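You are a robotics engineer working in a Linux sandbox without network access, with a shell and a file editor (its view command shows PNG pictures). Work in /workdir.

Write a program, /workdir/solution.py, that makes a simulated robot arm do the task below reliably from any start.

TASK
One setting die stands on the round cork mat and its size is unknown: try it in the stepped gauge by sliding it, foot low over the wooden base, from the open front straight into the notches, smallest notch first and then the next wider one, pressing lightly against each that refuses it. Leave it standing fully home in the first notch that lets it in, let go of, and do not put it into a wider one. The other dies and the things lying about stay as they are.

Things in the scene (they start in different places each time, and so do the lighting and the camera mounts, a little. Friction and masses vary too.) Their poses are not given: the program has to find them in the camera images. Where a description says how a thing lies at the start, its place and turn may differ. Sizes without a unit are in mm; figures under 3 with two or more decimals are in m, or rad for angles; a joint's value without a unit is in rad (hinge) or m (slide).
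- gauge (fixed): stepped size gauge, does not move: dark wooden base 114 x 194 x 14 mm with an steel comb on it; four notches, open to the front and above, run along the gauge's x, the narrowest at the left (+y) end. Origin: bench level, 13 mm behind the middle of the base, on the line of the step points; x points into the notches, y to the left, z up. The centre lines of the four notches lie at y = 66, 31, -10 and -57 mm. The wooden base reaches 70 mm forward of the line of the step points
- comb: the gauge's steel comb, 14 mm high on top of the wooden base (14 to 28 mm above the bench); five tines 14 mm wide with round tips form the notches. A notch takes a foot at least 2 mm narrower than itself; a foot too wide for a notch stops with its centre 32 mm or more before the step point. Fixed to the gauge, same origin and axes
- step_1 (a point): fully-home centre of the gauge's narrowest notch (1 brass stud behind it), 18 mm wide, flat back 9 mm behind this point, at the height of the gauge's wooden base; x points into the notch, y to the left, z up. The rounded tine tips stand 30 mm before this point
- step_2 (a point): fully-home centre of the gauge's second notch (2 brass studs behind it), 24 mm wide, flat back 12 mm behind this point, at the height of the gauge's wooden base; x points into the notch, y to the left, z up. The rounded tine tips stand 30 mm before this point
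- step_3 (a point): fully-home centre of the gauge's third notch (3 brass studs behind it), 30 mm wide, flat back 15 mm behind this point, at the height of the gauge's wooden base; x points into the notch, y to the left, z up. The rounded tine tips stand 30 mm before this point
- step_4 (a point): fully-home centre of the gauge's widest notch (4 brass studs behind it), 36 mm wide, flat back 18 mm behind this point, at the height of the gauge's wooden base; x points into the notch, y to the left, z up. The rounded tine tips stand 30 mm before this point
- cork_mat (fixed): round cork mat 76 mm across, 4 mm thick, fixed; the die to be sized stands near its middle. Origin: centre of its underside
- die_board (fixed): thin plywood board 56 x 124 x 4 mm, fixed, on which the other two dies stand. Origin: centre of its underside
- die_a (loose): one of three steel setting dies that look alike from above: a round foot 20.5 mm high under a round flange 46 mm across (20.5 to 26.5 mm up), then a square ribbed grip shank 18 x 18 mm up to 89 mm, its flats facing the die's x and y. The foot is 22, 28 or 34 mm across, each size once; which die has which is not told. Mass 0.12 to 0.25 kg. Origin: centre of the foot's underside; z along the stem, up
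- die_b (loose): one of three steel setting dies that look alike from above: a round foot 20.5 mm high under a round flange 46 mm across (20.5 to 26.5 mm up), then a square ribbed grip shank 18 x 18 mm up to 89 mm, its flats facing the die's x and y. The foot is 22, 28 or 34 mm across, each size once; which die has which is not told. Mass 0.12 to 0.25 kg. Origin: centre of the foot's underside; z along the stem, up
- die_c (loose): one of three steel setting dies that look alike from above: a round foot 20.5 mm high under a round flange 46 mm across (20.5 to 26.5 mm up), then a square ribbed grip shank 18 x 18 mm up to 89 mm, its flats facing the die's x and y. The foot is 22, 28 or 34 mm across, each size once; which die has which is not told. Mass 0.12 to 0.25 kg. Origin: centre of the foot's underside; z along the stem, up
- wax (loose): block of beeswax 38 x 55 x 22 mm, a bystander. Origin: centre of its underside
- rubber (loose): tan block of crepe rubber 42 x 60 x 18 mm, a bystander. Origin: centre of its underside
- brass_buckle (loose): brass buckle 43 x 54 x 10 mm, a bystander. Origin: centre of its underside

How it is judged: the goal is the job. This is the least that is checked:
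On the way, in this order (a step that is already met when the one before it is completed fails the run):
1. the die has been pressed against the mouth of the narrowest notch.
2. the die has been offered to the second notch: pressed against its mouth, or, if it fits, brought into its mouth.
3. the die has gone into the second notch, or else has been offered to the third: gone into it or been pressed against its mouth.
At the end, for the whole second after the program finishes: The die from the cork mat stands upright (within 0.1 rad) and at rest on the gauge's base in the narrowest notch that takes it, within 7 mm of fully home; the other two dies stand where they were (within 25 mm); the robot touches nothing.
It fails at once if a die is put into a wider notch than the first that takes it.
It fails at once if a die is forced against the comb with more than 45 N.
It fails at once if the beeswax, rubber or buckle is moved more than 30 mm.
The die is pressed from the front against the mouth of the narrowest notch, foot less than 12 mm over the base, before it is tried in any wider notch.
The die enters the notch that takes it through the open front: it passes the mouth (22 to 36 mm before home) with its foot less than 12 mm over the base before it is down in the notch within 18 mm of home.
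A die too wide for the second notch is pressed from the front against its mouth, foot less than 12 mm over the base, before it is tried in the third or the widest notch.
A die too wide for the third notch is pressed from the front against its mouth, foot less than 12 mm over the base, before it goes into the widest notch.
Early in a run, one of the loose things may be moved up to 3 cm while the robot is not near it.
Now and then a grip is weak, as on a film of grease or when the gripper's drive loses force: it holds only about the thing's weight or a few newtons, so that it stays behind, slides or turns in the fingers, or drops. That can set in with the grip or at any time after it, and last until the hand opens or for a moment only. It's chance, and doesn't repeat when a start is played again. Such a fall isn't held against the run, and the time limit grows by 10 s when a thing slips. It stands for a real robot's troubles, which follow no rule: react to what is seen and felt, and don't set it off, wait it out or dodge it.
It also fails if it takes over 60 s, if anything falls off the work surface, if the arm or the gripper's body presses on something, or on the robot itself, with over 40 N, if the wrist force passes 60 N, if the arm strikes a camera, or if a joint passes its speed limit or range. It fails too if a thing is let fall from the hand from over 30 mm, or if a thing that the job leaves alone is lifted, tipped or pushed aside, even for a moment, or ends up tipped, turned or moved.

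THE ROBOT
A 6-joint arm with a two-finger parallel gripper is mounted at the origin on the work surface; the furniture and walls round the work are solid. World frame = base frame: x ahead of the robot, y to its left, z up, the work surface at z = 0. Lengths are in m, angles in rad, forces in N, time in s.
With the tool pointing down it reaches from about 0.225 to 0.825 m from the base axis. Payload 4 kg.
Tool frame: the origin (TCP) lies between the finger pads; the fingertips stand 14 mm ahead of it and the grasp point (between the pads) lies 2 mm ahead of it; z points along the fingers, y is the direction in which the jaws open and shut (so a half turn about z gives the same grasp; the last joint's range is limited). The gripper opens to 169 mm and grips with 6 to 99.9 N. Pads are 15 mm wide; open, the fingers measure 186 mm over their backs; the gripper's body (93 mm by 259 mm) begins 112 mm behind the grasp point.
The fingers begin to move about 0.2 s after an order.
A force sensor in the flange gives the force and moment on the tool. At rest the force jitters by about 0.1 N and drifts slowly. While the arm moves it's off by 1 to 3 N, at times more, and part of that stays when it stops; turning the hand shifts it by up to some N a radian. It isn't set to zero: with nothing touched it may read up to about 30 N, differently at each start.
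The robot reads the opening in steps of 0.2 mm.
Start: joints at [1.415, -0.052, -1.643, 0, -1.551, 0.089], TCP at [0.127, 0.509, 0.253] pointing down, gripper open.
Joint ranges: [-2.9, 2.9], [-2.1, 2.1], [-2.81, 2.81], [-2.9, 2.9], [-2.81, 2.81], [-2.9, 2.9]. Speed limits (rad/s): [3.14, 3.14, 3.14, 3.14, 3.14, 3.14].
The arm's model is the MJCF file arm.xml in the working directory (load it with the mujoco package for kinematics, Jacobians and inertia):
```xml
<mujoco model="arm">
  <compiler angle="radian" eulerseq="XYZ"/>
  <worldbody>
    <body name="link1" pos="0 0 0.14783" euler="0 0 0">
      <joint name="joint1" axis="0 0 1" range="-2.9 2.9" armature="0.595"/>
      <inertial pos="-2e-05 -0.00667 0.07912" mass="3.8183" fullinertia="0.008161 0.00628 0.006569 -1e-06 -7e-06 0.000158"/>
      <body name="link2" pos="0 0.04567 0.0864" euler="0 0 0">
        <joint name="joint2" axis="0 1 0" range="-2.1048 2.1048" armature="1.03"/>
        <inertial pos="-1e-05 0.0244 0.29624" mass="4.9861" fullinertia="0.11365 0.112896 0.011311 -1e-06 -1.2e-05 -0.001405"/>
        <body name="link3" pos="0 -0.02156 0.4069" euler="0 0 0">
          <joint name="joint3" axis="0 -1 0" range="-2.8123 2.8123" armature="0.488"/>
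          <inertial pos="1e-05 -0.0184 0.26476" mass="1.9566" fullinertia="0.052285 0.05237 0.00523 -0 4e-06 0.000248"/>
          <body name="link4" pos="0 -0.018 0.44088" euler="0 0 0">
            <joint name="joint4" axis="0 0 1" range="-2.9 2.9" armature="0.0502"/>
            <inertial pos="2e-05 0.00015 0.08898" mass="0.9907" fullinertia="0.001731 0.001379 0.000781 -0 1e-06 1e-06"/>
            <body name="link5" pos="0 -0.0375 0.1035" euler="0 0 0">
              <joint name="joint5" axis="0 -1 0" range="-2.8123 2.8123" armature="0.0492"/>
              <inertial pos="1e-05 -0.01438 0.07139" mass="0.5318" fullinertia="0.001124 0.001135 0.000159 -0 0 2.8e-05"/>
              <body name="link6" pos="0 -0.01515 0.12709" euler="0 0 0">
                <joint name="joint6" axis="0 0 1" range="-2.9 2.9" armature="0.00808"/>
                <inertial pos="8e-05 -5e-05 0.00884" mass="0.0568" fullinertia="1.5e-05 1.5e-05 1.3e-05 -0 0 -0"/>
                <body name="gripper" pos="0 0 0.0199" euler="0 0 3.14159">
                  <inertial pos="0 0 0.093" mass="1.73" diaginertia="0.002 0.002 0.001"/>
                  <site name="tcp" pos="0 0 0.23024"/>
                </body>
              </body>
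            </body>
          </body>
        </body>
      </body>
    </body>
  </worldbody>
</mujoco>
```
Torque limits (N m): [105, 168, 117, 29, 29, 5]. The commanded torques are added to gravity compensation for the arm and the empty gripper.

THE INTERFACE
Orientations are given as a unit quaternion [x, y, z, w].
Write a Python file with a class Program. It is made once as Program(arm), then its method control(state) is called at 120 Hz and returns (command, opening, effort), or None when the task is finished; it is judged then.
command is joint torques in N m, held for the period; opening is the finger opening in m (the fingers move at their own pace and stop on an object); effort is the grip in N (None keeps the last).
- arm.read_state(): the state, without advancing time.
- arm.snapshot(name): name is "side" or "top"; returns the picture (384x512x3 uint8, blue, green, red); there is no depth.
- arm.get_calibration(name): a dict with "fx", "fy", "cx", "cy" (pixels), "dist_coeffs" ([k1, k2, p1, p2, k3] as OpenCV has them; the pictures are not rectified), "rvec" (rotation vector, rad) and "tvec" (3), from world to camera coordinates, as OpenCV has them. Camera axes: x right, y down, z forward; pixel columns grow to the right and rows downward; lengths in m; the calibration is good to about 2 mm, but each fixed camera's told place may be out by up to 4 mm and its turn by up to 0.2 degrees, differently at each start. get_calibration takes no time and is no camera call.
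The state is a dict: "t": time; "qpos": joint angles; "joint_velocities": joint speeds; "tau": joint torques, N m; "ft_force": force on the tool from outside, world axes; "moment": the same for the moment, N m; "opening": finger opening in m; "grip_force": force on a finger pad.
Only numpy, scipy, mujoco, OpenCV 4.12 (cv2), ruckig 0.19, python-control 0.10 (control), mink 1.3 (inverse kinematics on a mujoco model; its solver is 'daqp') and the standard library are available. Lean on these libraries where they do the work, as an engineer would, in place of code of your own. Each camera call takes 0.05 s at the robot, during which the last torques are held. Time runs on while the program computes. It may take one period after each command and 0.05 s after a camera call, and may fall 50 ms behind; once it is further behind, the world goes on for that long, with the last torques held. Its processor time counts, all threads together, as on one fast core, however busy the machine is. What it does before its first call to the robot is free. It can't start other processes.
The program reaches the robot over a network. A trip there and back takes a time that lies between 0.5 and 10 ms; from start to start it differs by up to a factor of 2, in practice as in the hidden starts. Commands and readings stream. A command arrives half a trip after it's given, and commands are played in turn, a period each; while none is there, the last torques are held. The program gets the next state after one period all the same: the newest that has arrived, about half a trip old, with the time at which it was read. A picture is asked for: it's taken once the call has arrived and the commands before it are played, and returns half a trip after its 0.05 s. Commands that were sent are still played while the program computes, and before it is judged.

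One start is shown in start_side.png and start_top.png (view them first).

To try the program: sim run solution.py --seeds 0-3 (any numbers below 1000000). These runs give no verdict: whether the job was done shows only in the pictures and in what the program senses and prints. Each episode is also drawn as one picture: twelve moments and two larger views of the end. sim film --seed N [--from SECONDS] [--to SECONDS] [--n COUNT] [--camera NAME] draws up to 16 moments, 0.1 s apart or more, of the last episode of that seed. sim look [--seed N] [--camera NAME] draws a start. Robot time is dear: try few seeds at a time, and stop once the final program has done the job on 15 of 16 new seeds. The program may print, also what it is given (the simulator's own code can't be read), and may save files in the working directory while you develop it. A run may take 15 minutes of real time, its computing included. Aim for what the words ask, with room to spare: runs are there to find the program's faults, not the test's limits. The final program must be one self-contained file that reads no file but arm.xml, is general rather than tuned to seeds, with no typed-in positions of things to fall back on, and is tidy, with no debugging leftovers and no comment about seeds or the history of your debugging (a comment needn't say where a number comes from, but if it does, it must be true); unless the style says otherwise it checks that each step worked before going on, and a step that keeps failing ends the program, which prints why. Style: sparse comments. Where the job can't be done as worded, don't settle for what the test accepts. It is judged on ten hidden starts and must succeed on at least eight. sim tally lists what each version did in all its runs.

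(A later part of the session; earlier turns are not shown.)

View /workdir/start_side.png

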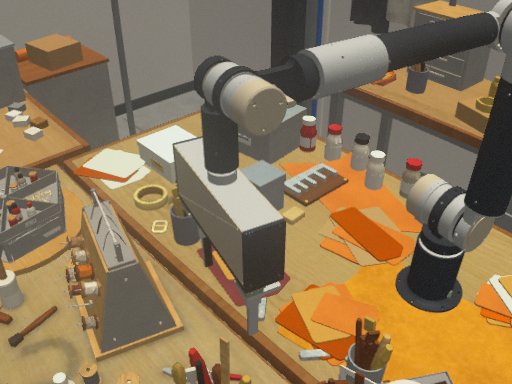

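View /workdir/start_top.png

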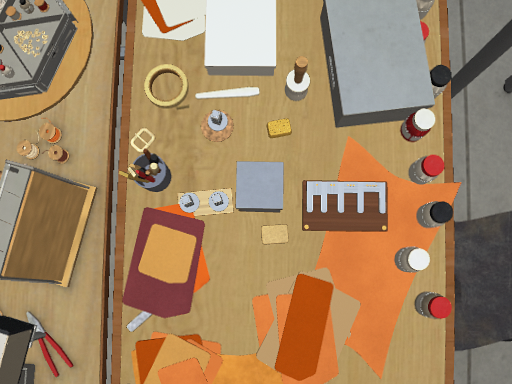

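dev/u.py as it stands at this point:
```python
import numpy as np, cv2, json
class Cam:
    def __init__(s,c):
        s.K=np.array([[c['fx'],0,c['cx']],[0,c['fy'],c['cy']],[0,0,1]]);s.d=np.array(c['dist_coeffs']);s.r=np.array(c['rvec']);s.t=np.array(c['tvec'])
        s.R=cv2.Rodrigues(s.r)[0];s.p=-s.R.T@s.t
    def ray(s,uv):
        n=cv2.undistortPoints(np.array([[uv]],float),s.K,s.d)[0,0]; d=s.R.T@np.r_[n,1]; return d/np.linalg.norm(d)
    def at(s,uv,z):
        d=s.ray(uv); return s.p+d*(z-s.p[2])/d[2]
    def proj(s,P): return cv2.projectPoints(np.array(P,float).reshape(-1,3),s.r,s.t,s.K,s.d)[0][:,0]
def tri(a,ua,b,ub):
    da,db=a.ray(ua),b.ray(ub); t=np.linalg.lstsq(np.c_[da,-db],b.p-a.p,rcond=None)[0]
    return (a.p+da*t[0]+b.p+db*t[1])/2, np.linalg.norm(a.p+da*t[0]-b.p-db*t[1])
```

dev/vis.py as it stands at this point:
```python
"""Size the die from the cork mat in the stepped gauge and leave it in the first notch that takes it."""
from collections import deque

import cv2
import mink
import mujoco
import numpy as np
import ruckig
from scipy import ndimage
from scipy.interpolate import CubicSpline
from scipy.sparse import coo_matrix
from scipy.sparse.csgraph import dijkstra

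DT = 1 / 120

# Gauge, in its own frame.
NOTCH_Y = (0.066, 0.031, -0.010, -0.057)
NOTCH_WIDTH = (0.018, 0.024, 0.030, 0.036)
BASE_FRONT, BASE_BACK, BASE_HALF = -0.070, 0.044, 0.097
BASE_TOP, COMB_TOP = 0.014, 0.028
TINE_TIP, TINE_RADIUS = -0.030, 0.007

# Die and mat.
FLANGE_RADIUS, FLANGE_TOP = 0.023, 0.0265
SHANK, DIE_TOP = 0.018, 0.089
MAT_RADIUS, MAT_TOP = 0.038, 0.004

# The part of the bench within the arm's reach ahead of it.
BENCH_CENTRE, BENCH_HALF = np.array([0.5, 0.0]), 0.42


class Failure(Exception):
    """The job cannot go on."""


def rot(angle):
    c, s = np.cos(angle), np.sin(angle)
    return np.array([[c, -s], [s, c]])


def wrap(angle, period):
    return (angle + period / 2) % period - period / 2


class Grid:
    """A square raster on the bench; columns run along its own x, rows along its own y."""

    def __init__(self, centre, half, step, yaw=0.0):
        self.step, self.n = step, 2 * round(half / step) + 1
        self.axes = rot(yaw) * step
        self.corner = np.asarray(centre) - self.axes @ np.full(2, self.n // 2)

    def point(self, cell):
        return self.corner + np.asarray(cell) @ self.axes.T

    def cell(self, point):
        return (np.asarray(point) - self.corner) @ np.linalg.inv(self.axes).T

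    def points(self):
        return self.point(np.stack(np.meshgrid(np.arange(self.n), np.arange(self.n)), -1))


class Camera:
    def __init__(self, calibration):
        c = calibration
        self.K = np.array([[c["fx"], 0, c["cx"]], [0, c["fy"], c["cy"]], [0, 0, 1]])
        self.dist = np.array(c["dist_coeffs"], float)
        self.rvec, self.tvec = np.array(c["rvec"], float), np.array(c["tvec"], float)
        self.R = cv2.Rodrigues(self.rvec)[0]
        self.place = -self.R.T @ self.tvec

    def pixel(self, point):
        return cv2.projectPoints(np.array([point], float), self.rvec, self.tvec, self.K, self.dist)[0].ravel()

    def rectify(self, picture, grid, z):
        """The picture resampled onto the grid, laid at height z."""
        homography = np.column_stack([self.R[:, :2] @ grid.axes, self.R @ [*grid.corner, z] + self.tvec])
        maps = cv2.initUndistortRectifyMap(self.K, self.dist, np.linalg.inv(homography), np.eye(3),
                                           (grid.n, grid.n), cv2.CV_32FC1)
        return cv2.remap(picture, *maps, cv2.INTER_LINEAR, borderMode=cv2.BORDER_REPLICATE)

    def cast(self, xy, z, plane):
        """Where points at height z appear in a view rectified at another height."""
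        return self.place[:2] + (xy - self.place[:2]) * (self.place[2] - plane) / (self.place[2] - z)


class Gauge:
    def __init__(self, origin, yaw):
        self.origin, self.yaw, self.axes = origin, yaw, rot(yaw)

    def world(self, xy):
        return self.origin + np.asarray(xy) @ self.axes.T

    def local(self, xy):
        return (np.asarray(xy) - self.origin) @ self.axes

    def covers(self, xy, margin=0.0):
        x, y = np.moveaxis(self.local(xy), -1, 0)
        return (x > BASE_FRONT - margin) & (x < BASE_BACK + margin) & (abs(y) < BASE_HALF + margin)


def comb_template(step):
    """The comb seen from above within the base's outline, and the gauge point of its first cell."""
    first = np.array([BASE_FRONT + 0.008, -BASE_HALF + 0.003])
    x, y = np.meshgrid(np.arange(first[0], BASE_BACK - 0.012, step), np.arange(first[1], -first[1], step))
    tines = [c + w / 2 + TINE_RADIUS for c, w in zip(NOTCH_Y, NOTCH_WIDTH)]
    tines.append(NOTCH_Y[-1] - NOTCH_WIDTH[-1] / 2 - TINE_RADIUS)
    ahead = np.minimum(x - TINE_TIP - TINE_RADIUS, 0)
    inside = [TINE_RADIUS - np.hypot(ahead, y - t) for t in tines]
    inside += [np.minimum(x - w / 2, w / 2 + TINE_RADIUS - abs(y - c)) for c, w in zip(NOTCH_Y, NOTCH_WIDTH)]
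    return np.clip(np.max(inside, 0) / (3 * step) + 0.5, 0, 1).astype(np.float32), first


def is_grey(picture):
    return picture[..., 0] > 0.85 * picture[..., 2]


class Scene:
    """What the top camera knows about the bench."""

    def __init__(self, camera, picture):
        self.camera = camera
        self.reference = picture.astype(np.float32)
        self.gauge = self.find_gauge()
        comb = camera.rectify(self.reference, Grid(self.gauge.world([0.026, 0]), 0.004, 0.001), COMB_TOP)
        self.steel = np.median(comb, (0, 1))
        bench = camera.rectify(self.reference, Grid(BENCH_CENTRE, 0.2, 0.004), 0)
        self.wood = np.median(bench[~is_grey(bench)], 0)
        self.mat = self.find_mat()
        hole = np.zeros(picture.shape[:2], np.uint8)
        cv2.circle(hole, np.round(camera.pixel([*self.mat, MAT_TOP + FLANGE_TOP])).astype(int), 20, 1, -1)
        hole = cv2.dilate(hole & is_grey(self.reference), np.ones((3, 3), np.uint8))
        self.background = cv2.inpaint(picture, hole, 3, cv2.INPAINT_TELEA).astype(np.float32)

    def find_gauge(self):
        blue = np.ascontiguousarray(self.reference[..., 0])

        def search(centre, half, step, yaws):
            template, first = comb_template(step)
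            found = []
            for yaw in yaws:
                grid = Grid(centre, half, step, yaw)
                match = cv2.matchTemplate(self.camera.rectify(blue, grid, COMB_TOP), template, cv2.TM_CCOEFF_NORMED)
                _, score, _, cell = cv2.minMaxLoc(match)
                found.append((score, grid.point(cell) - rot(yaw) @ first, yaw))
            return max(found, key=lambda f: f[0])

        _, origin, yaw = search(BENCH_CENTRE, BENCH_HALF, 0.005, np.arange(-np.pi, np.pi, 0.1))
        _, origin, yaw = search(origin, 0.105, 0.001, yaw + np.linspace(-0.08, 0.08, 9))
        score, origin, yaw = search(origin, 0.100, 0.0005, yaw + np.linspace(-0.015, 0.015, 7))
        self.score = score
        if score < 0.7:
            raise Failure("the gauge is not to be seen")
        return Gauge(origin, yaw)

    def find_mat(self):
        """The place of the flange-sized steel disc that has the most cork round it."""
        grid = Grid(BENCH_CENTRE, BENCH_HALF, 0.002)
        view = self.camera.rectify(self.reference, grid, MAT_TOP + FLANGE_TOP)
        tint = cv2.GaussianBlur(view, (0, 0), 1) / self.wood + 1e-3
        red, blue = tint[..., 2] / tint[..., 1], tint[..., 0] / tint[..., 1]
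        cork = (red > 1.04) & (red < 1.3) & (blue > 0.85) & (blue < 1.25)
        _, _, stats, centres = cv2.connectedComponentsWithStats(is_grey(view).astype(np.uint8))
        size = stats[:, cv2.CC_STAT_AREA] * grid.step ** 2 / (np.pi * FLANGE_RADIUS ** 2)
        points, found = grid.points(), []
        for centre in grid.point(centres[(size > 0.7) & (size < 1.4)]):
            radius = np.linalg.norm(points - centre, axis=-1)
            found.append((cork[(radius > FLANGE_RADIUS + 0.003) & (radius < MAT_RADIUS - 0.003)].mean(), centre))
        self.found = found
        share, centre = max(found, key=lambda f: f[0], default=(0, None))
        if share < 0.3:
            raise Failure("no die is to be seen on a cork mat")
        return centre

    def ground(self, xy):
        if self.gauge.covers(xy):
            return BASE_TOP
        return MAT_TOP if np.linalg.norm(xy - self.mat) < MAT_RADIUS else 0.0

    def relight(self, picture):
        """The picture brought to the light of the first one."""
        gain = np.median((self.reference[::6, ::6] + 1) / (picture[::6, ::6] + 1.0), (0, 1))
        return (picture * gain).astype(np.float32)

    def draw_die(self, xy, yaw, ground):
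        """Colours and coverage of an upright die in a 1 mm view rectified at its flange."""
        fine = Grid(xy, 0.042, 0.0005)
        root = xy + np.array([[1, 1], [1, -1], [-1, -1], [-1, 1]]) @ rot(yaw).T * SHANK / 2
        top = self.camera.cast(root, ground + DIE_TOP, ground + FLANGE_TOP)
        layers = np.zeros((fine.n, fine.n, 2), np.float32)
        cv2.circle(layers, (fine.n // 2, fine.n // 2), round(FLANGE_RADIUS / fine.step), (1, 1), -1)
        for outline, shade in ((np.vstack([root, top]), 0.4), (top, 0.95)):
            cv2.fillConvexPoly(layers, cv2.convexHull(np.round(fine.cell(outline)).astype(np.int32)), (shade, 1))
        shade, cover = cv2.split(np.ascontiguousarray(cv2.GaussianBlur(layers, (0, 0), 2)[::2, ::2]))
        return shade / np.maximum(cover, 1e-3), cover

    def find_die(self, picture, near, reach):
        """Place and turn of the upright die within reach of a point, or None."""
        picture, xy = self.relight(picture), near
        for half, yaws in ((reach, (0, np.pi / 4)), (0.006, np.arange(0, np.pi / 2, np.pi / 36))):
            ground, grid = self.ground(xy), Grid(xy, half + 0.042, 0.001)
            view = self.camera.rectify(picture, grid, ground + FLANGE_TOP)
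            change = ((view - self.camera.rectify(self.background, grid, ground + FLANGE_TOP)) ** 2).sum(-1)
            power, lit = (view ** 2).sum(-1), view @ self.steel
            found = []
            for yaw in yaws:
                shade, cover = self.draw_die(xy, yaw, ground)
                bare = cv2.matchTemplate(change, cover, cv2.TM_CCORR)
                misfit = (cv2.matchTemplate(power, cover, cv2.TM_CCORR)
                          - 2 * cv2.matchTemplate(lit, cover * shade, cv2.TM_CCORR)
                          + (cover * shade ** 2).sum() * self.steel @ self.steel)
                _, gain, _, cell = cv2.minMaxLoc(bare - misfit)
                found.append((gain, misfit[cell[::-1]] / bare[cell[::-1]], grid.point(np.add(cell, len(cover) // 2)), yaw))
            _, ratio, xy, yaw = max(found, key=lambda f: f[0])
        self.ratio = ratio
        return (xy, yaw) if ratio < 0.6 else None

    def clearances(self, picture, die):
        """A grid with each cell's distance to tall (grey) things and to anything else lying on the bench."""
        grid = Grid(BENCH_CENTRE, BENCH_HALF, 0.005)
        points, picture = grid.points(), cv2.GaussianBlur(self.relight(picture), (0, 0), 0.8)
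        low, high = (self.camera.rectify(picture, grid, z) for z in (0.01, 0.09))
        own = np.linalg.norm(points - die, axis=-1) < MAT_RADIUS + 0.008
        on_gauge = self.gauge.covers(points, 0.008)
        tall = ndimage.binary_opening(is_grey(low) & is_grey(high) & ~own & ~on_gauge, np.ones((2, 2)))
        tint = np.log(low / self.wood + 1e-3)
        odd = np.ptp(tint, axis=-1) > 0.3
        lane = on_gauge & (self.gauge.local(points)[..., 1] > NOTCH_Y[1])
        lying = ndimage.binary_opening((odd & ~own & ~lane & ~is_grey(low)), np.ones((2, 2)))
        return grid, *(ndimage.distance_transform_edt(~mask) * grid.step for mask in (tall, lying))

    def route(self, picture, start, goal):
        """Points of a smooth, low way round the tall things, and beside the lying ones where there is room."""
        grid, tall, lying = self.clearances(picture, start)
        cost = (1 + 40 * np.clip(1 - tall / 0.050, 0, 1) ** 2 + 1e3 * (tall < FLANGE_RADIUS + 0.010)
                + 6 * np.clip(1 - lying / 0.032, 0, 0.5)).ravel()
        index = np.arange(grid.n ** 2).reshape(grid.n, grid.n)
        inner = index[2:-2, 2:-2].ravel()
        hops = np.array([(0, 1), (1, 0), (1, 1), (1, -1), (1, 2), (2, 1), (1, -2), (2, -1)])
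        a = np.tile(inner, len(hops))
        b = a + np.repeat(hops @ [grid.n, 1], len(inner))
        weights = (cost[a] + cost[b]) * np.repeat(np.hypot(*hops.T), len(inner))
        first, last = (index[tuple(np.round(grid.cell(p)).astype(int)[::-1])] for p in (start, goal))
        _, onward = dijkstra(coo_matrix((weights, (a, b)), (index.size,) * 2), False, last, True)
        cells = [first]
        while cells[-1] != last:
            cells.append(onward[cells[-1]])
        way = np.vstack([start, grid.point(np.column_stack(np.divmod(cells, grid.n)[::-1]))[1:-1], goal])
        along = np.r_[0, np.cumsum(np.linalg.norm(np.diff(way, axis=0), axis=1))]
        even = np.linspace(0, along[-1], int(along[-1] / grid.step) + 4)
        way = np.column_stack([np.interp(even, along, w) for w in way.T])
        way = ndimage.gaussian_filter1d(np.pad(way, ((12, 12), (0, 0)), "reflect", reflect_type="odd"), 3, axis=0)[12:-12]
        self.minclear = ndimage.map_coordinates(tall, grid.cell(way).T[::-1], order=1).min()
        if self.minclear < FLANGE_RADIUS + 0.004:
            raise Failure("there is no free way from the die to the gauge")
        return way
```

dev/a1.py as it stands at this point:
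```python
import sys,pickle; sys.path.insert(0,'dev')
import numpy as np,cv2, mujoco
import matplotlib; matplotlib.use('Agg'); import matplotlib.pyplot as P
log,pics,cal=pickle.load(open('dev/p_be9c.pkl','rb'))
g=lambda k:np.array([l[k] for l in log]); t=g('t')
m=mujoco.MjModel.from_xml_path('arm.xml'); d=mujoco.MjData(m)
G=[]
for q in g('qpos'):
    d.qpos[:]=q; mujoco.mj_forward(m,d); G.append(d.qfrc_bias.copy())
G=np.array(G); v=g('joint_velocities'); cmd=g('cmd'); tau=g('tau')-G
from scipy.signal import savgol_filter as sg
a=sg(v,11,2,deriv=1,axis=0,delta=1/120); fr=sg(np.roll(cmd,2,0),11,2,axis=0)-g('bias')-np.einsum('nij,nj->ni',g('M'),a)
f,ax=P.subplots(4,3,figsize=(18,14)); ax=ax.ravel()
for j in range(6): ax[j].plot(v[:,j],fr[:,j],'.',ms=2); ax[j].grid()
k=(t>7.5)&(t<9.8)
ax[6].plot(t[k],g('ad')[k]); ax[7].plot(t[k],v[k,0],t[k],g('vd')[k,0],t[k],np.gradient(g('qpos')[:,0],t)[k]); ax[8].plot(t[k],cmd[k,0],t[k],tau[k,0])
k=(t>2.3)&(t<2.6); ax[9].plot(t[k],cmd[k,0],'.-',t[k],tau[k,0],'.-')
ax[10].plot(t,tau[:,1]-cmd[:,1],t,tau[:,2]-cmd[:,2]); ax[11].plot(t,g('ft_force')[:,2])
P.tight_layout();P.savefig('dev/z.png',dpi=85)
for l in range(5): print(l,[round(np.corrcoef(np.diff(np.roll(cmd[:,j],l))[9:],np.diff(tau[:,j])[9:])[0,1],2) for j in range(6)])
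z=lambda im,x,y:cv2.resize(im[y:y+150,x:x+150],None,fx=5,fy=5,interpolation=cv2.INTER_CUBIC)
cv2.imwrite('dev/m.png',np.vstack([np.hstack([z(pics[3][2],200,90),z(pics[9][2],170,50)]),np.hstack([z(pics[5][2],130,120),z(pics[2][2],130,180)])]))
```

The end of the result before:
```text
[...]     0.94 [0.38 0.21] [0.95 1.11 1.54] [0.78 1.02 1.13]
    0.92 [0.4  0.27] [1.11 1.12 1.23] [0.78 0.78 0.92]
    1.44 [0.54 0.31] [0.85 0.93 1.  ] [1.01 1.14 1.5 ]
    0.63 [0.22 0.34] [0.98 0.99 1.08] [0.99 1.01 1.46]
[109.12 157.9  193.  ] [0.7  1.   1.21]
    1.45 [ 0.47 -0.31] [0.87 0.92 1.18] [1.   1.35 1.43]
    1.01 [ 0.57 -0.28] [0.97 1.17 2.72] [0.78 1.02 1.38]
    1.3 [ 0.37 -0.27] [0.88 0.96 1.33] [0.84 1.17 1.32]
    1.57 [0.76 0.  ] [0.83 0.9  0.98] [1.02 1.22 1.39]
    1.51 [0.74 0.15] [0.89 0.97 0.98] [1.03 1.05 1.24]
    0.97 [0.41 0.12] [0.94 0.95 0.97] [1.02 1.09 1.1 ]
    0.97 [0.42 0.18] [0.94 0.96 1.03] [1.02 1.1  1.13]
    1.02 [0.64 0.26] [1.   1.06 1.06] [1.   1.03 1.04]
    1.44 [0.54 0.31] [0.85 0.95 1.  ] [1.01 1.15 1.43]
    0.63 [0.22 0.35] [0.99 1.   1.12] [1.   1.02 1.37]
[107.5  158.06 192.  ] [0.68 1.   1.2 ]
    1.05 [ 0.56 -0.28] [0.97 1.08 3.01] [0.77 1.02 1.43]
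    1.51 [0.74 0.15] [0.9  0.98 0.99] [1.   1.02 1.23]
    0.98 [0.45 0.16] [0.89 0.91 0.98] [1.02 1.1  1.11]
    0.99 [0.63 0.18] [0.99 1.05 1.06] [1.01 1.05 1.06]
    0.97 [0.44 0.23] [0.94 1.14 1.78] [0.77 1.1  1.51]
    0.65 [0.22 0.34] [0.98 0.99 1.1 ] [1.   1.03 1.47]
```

```bash
cd /workdir; cat > dev/t2.py <<'E'
import sys,glob,json,time; sys.path.insert(0,'dev')
from vis import *
np.set_printoptions(precision=2,suppress=True,linewidth=200)
for f in sorted(glob.glob('dev/g_*.json')):
    c=Camera(json.load(open(f))['top']); im=cv2.imread(f[:-5]+'_top.png').astype('f4')
    bench = c.rectify(im, Grid(BENCH_CENTRE, 0.2, 0.004), 0); wood=np.median(bench[~is_grey(bench)], 0)
    grid = Grid(BENCH_CENTRE, BENCH_HALF, 0.002); view=c.rectify(im,grid,.03)
    _, _, stats, centres = cv2.connectedComponentsWithStats(is_grey(view).astype(np.uint8))
    size = stats[:, cv2.CC_STAT_AREA] * grid.step ** 2 / (np.pi * FLANGE_RADIUS ** 2); k=(size>.7)&(size<1.3)
    tint=np.log(view/wood+1e-3); tan=(np.ptp(tint,axis=-1)<.14)
    inner=ndimage.binary_erosion(tan,np.ones((3,3))); L=tint.mean(-1).astype('f4'); rough=ndimage.maximum_filter(L,3)-ndimage.minimum_filter(L,3)
    o=[]
    for sz,ce in zip(size[k],grid.point(centres[k])):
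        r=np.linalg.norm(grid.points()-ce,axis=-1); ring=(r>.026)&(r<.036)
        o.append((round((inner&(rough>.06))[ring].mean(),2),round(tan[ring].mean(),2),round(np.median(rough[ring&inner]),3),ce))
    print(*[' '.join(map(str,a))+' |' for a in sorted(o,key=lambda a:-a[0])[:4]])
E
python dev/t2.py 2>/dev/null
```

```text
0.83 1.0 0.114 [0.66 0.12] | 0.1 0.37 0.046 [0.49 0.18] | 0.07 0.42 0.042 [0.76 0.  ] | 0.07 0.23 0.048 [0.48 0.24] |
0.93 1.0 0.142 [0.59 0.23] | 0.04 0.32 0.035 [0.44 0.34] | 0.02 0.33 0.027 [ 0.56 -0.27] | 0.0 0.0 nan [0.43 0.27] |
0.88 1.0 0.142 [0.6  0.21] | 0.11 0.43 0.051 [0.46 0.17] | 0.04 0.32 0.024 [ 0.56 -0.28] | 0.02 0.06 0.08 [0.45 0.24] |
0.66 1.0 0.093 [0.66 0.16] | 0.07 0.35 0.036 [0.42 0.34] | 0.01 0.31 0.025 [ 0.56 -0.28] | 0.0 0.0 nan [0.44 0.28] |
0.86 1.0 0.124 [0.67 0.12] | 0.08 0.42 0.035 [0.41 0.11] | 0.05 0.34 0.027 [0.39 0.17] | 0.01 0.33 0.026 [ 0.56 -0.28] |
0.92 1.0 0.136 [0.54 0.21] | 0.09 0.35 0.033 [0.39 0.15] | 0.01 0.04 0.121 [0.39 0.22] | 0.0 0.32 0.021 [ 0.56 -0.28] |
0.84 1.0 0.143 [0.6 0.2] | 0.09 0.34 0.047 [0.43 0.2 ] | 0.02 0.31 0.028 [ 0.56 -0.27] | 0.0 0.0 nan [0.44 0.26] |
0.7 1.0 0.11 [0.56 0.19] | 0.14 0.48 0.047 [0.41 0.13] | 0.05 0.23 0.033 [0.4  0.19] | 0.03 0.32 0.023 [ 0.57 -0.28] |
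0.93 1.0 0.145 [0.61 0.18] | 0.08 0.38 0.031 [0.45 0.2 ] | 0.07 0.27 0.047 [0.47 0.27] | 0.02 0.34 0.026 [ 0.57 -0.28] |
0.71 1.0 0.102 [0.65 0.22] | 0.15 0.5 0.054 [ 0.77 -0.  ] | 0.12 0.46 0.033 [0.42 0.16] | 0.05 0.43 0.036 [ 0.37 -0.28] |
0.82 0.99 0.138 [0.66 0.24] | 0.07 0.33 0.035 [0.46 0.21] | 0.01 0.31 0.022 [ 0.57 -0.28] | 0.0 0.07 0.03 [0.46 0.27] |
0.8 0.99 0.14 [0.66 0.22] | 0.09 0.26 0.056 [0.48 0.25] | 0.08 0.35 0.039 [0.49 0.18] | 0.05 0.41 0.039 [ 0.37 -0.28] |
0.91 1.0 0.131 [0.57 0.2 ] | 0.03 0.16 0.077 [0.38 0.21] | 0.02 0.32 0.022 [ 0.57 -0.28] | 0.0 0.01 nan [ 0.47 -0.3 ] |
0.58 0.98 0.087 [0.64 0.26] | 0.12 0.47 0.046 [0.41 0.12] | 0.1 0.42 0.034 [0.42 0.18] | 0.04 0.32 0.024 [ 0.57 -0.28] |
0.67 1.0 0.107 [0.63 0.18] | 0.09 0.35 0.041 [0.45 0.16] | 0.03 0.34 0.023 [ 0.56 -0.28] | 0.02 0.09 0.066 [0.44 0.23] |
```

```bash
cd /workdir; python - <<'E'
s=open('dev/vis.py').read()
a=s.index("        tint = cv2.GaussianBlur(view, (0, 0), 1) / self.wood"); b=s.index("        _, _, stats, centres")
s=s[:a]+"""        tint = np.log(view / self.wood + 1e-3)
        tan = ndimage.binary_erosion(np.ptp(tint, axis=-1) < 0.2, np.ones((3, 3)))
        cork = tan & (ndimage.morphological_gradient(tint.mean(-1), 3) > 0.06)
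"""+s[b:]
s=s.replace("MAT_RADIUS - 0.003)","MAT_RADIUS - 0.002)").replace("has the most cork round it","has the most mottled tan (cork) round it").replace("share < 0.3","share < 0.25")
open('dev/vis.py','w').write(s)
E
python dev/tv.py
```

```text
215868 [ 0.513 -0.106] 0.178 0.98 [0.867 0.137 0.128] [0.664 0.12 ] [0.001 0.   ] 0.52 0.1 0.048 [0.144 0.038 0.021]
215896 [ 0.555 -0.116] -0.172 0.98 [0.953 0.062 0.033] [0.593 0.227] [0. 0.] 0.96 0.09 0.063 [0.127 0.038 0.019]
215898 [ 0.544 -0.113] -0.087 0.99 [0.885 0.342 0.057] [0.601 0.215] [0. 0.] 1.22 0.1 0.05 [0.122 0.035 0.018]
3b83fd [ 0.489 -0.108] -0.132 0.99 [0.671 0.08  0.027] [0.656 0.165] [0. 0.] 1.48 0.09 0.048 [0.121 0.035 0.019]
3e7bc4 [ 0.56  -0.124] -0.142 0.98 [0.879 0.13  0.109] [0.666 0.117] [0.001 0.   ] 0.52 0.14 0.044 [0.128 0.035 0.019]
42b9fa [ 0.472 -0.12 ] -0.192 0.99 [0.932 0.2   0.014] [0.544 0.209] [0.001 0.   ] 0.26 0.11 0.033 [0.132 0.038 0.021]
4b7f3f [ 0.546 -0.118] 0.148 0.99 [0.868 0.11  0.037] [0.605 0.202] [0. 0.] 0.0 0.12 0.048 [0.134 0.038 0.022]
4fd89a [ 0.557 -0.111] -0.097 0.99 [0.718 0.286 0.126] [0.563 0.193] [0.001 0.   ] 0.44 0.1 0.045 [0.135 0.038 0.021]
52412d [ 0.526 -0.112] -0.107 0.99 [0.95  0.172 0.099] [0.609 0.182] [0.001 0.   ] 0.61 0.11 0.044 [0.131 0.038 0.022]
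80eb5d [ 0.545 -0.125] -0.057 0.98 [0.745 0.216 0.174] [0.65  0.218] [0. 0.] 0.52 0.09 0.066 [0.138 0.04  0.02 ]
8c5059 [ 0.555 -0.124] 0.108 0.99 [0.833 0.108 0.029] [0.658 0.235] [0. 0.] 1.48 0.08 0.045 [0.132 0.039 0.022]
ad95bd [ 0.497 -0.113] 0.113 0.99 [0.837 0.103 0.085] [0.66  0.224] [0. 0.] 0.26 0.08 0.061 [0.138 0.037 0.02 ]
ca7d29 [ 0.518 -0.123] -0.047 0.99 [0.926 0.16  0.027] [0.574 0.204] [0.001 0.   ] 0.44 0.1 0.048 [0.133 0.037 0.02 ]
cb67f6 [ 0.535 -0.111] -0.182 0.99 [0.609 0.347 0.274] [0.641 0.261] [0. 0.] 0.35 0.09 0.048 [0.13  0.037 0.02 ]
ee6c94 [ 0.517 -0.125] -0.062 0.99 [0.684 0.157 0.055] [0.626 0.175] [0. 0.] 1.22 0.09 0.045 [0.128 0.037 0.02 ]
```

View /workdir/dev/m.png

View /workdir/dev/z.png

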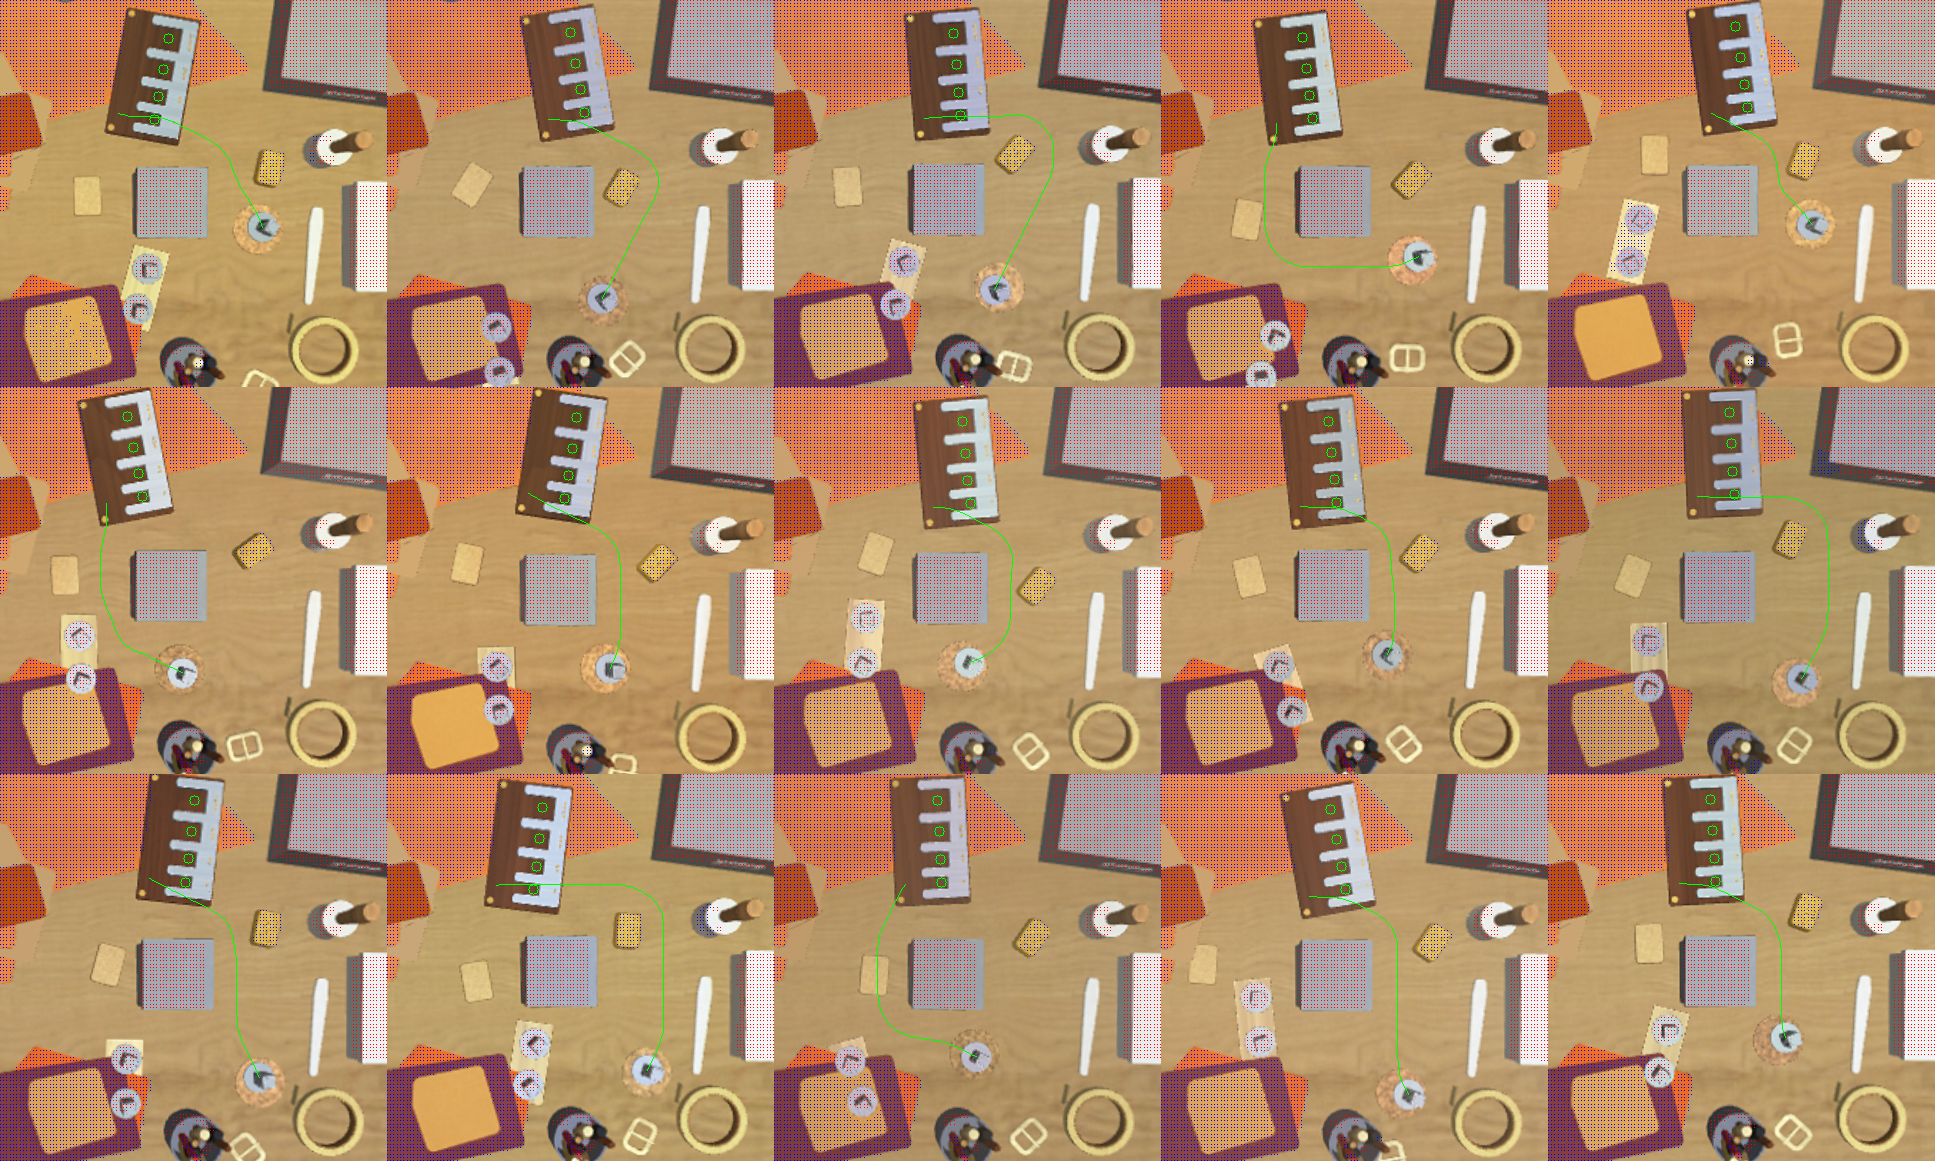

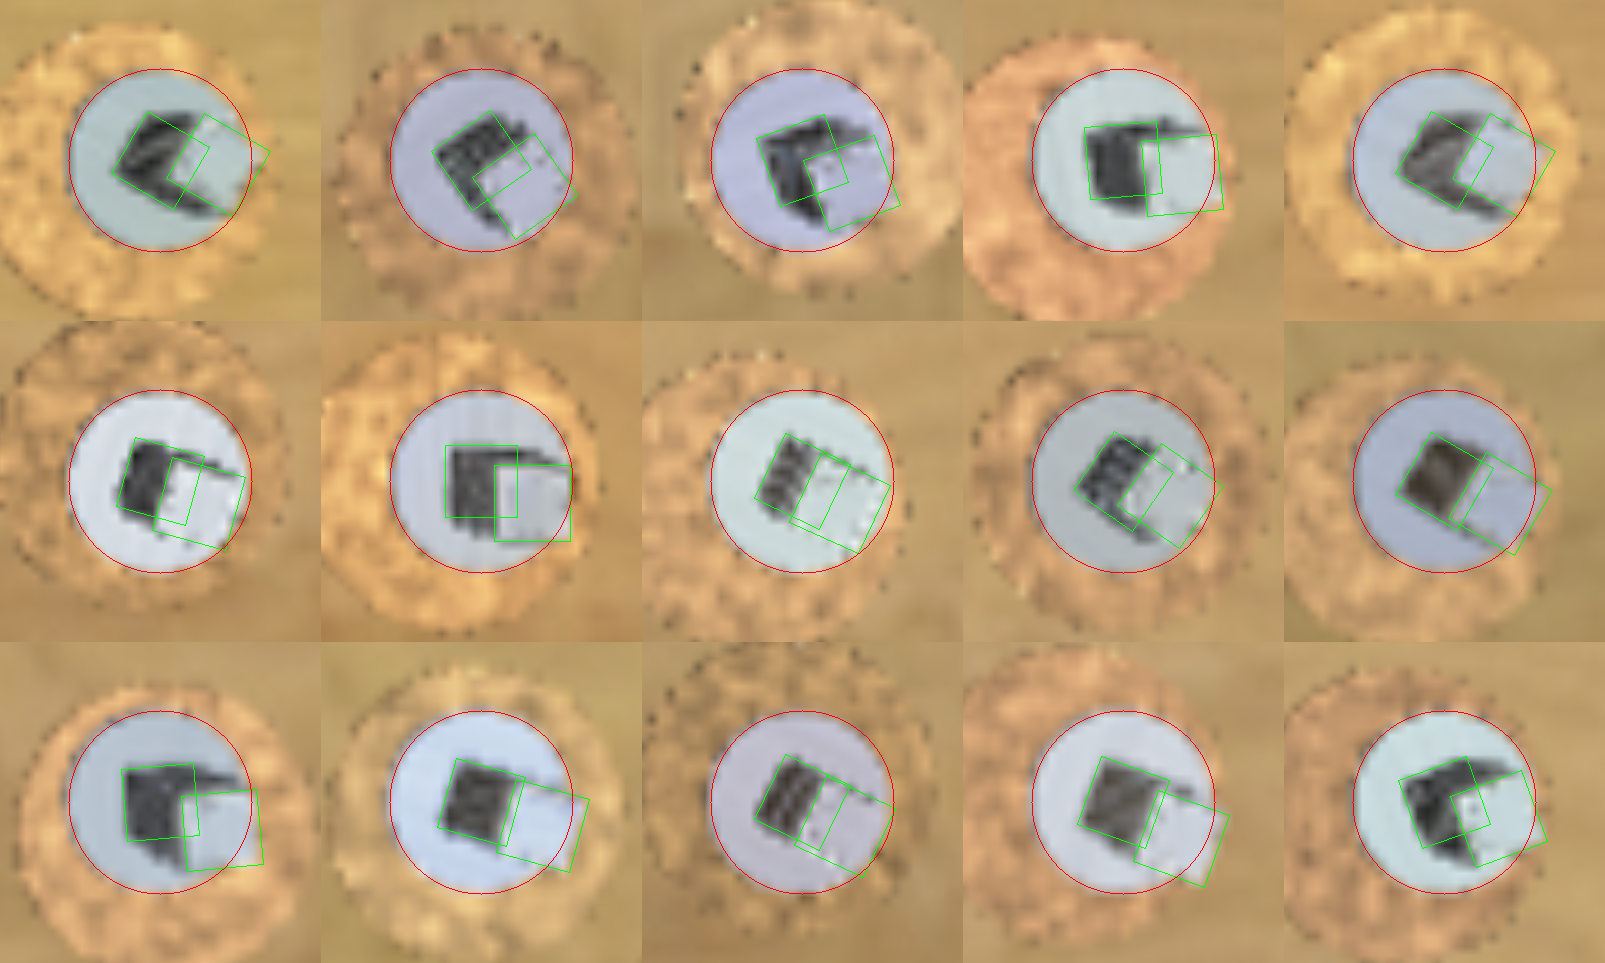

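```bash
cd /workdir; python -c "
import sys,pickle,glob; sys.path.insert(0,'dev')
from u import *
log,pics,cal=pickle.load(open('dev/p_be9c.pkl','rb'))
a=Cam(cal['top']);b=Cam(cal['side'])
T=pics[4][2];S=pics[5][2]
def crop(im,c,P,col):
    uv=c.proj(P); x0,y0=(uv.mean(0)-40).astype(int); z=cv2.resize(im[y0:y0+80,x0:x0+80],None,fx=9,fy=9,interpolation=cv2.INTER_CUBIC)
    for p,(u,v) in zip(P,uv):
        q=(int((u-x0+.5)*9),int((v-y0+.5)*9)); cv2.circle(z,q,2,col,-1); cv2.putText(z,f'{p[2]:.2f}',(q[0]+40,q[1]+4),0,.4,col)
    print(x0,y0); return z
zs=[0,.05,.1,.15,.16,.17,.18,.19,.2,.21]
M=[[.76,0.0,z] for z in zs]; C=[[.547,.323,z] for z in zs]
cv2.imwrite('dev/z.png',np.vstack([np.hstack([crop(T,a,P,(0,255,0)),crop(S,b,P,(0,255,0))]) for P in (M,C)]))
"
```

View /workdir/dev/z.png

```text
268 29
179 89
110 129
137 158
```

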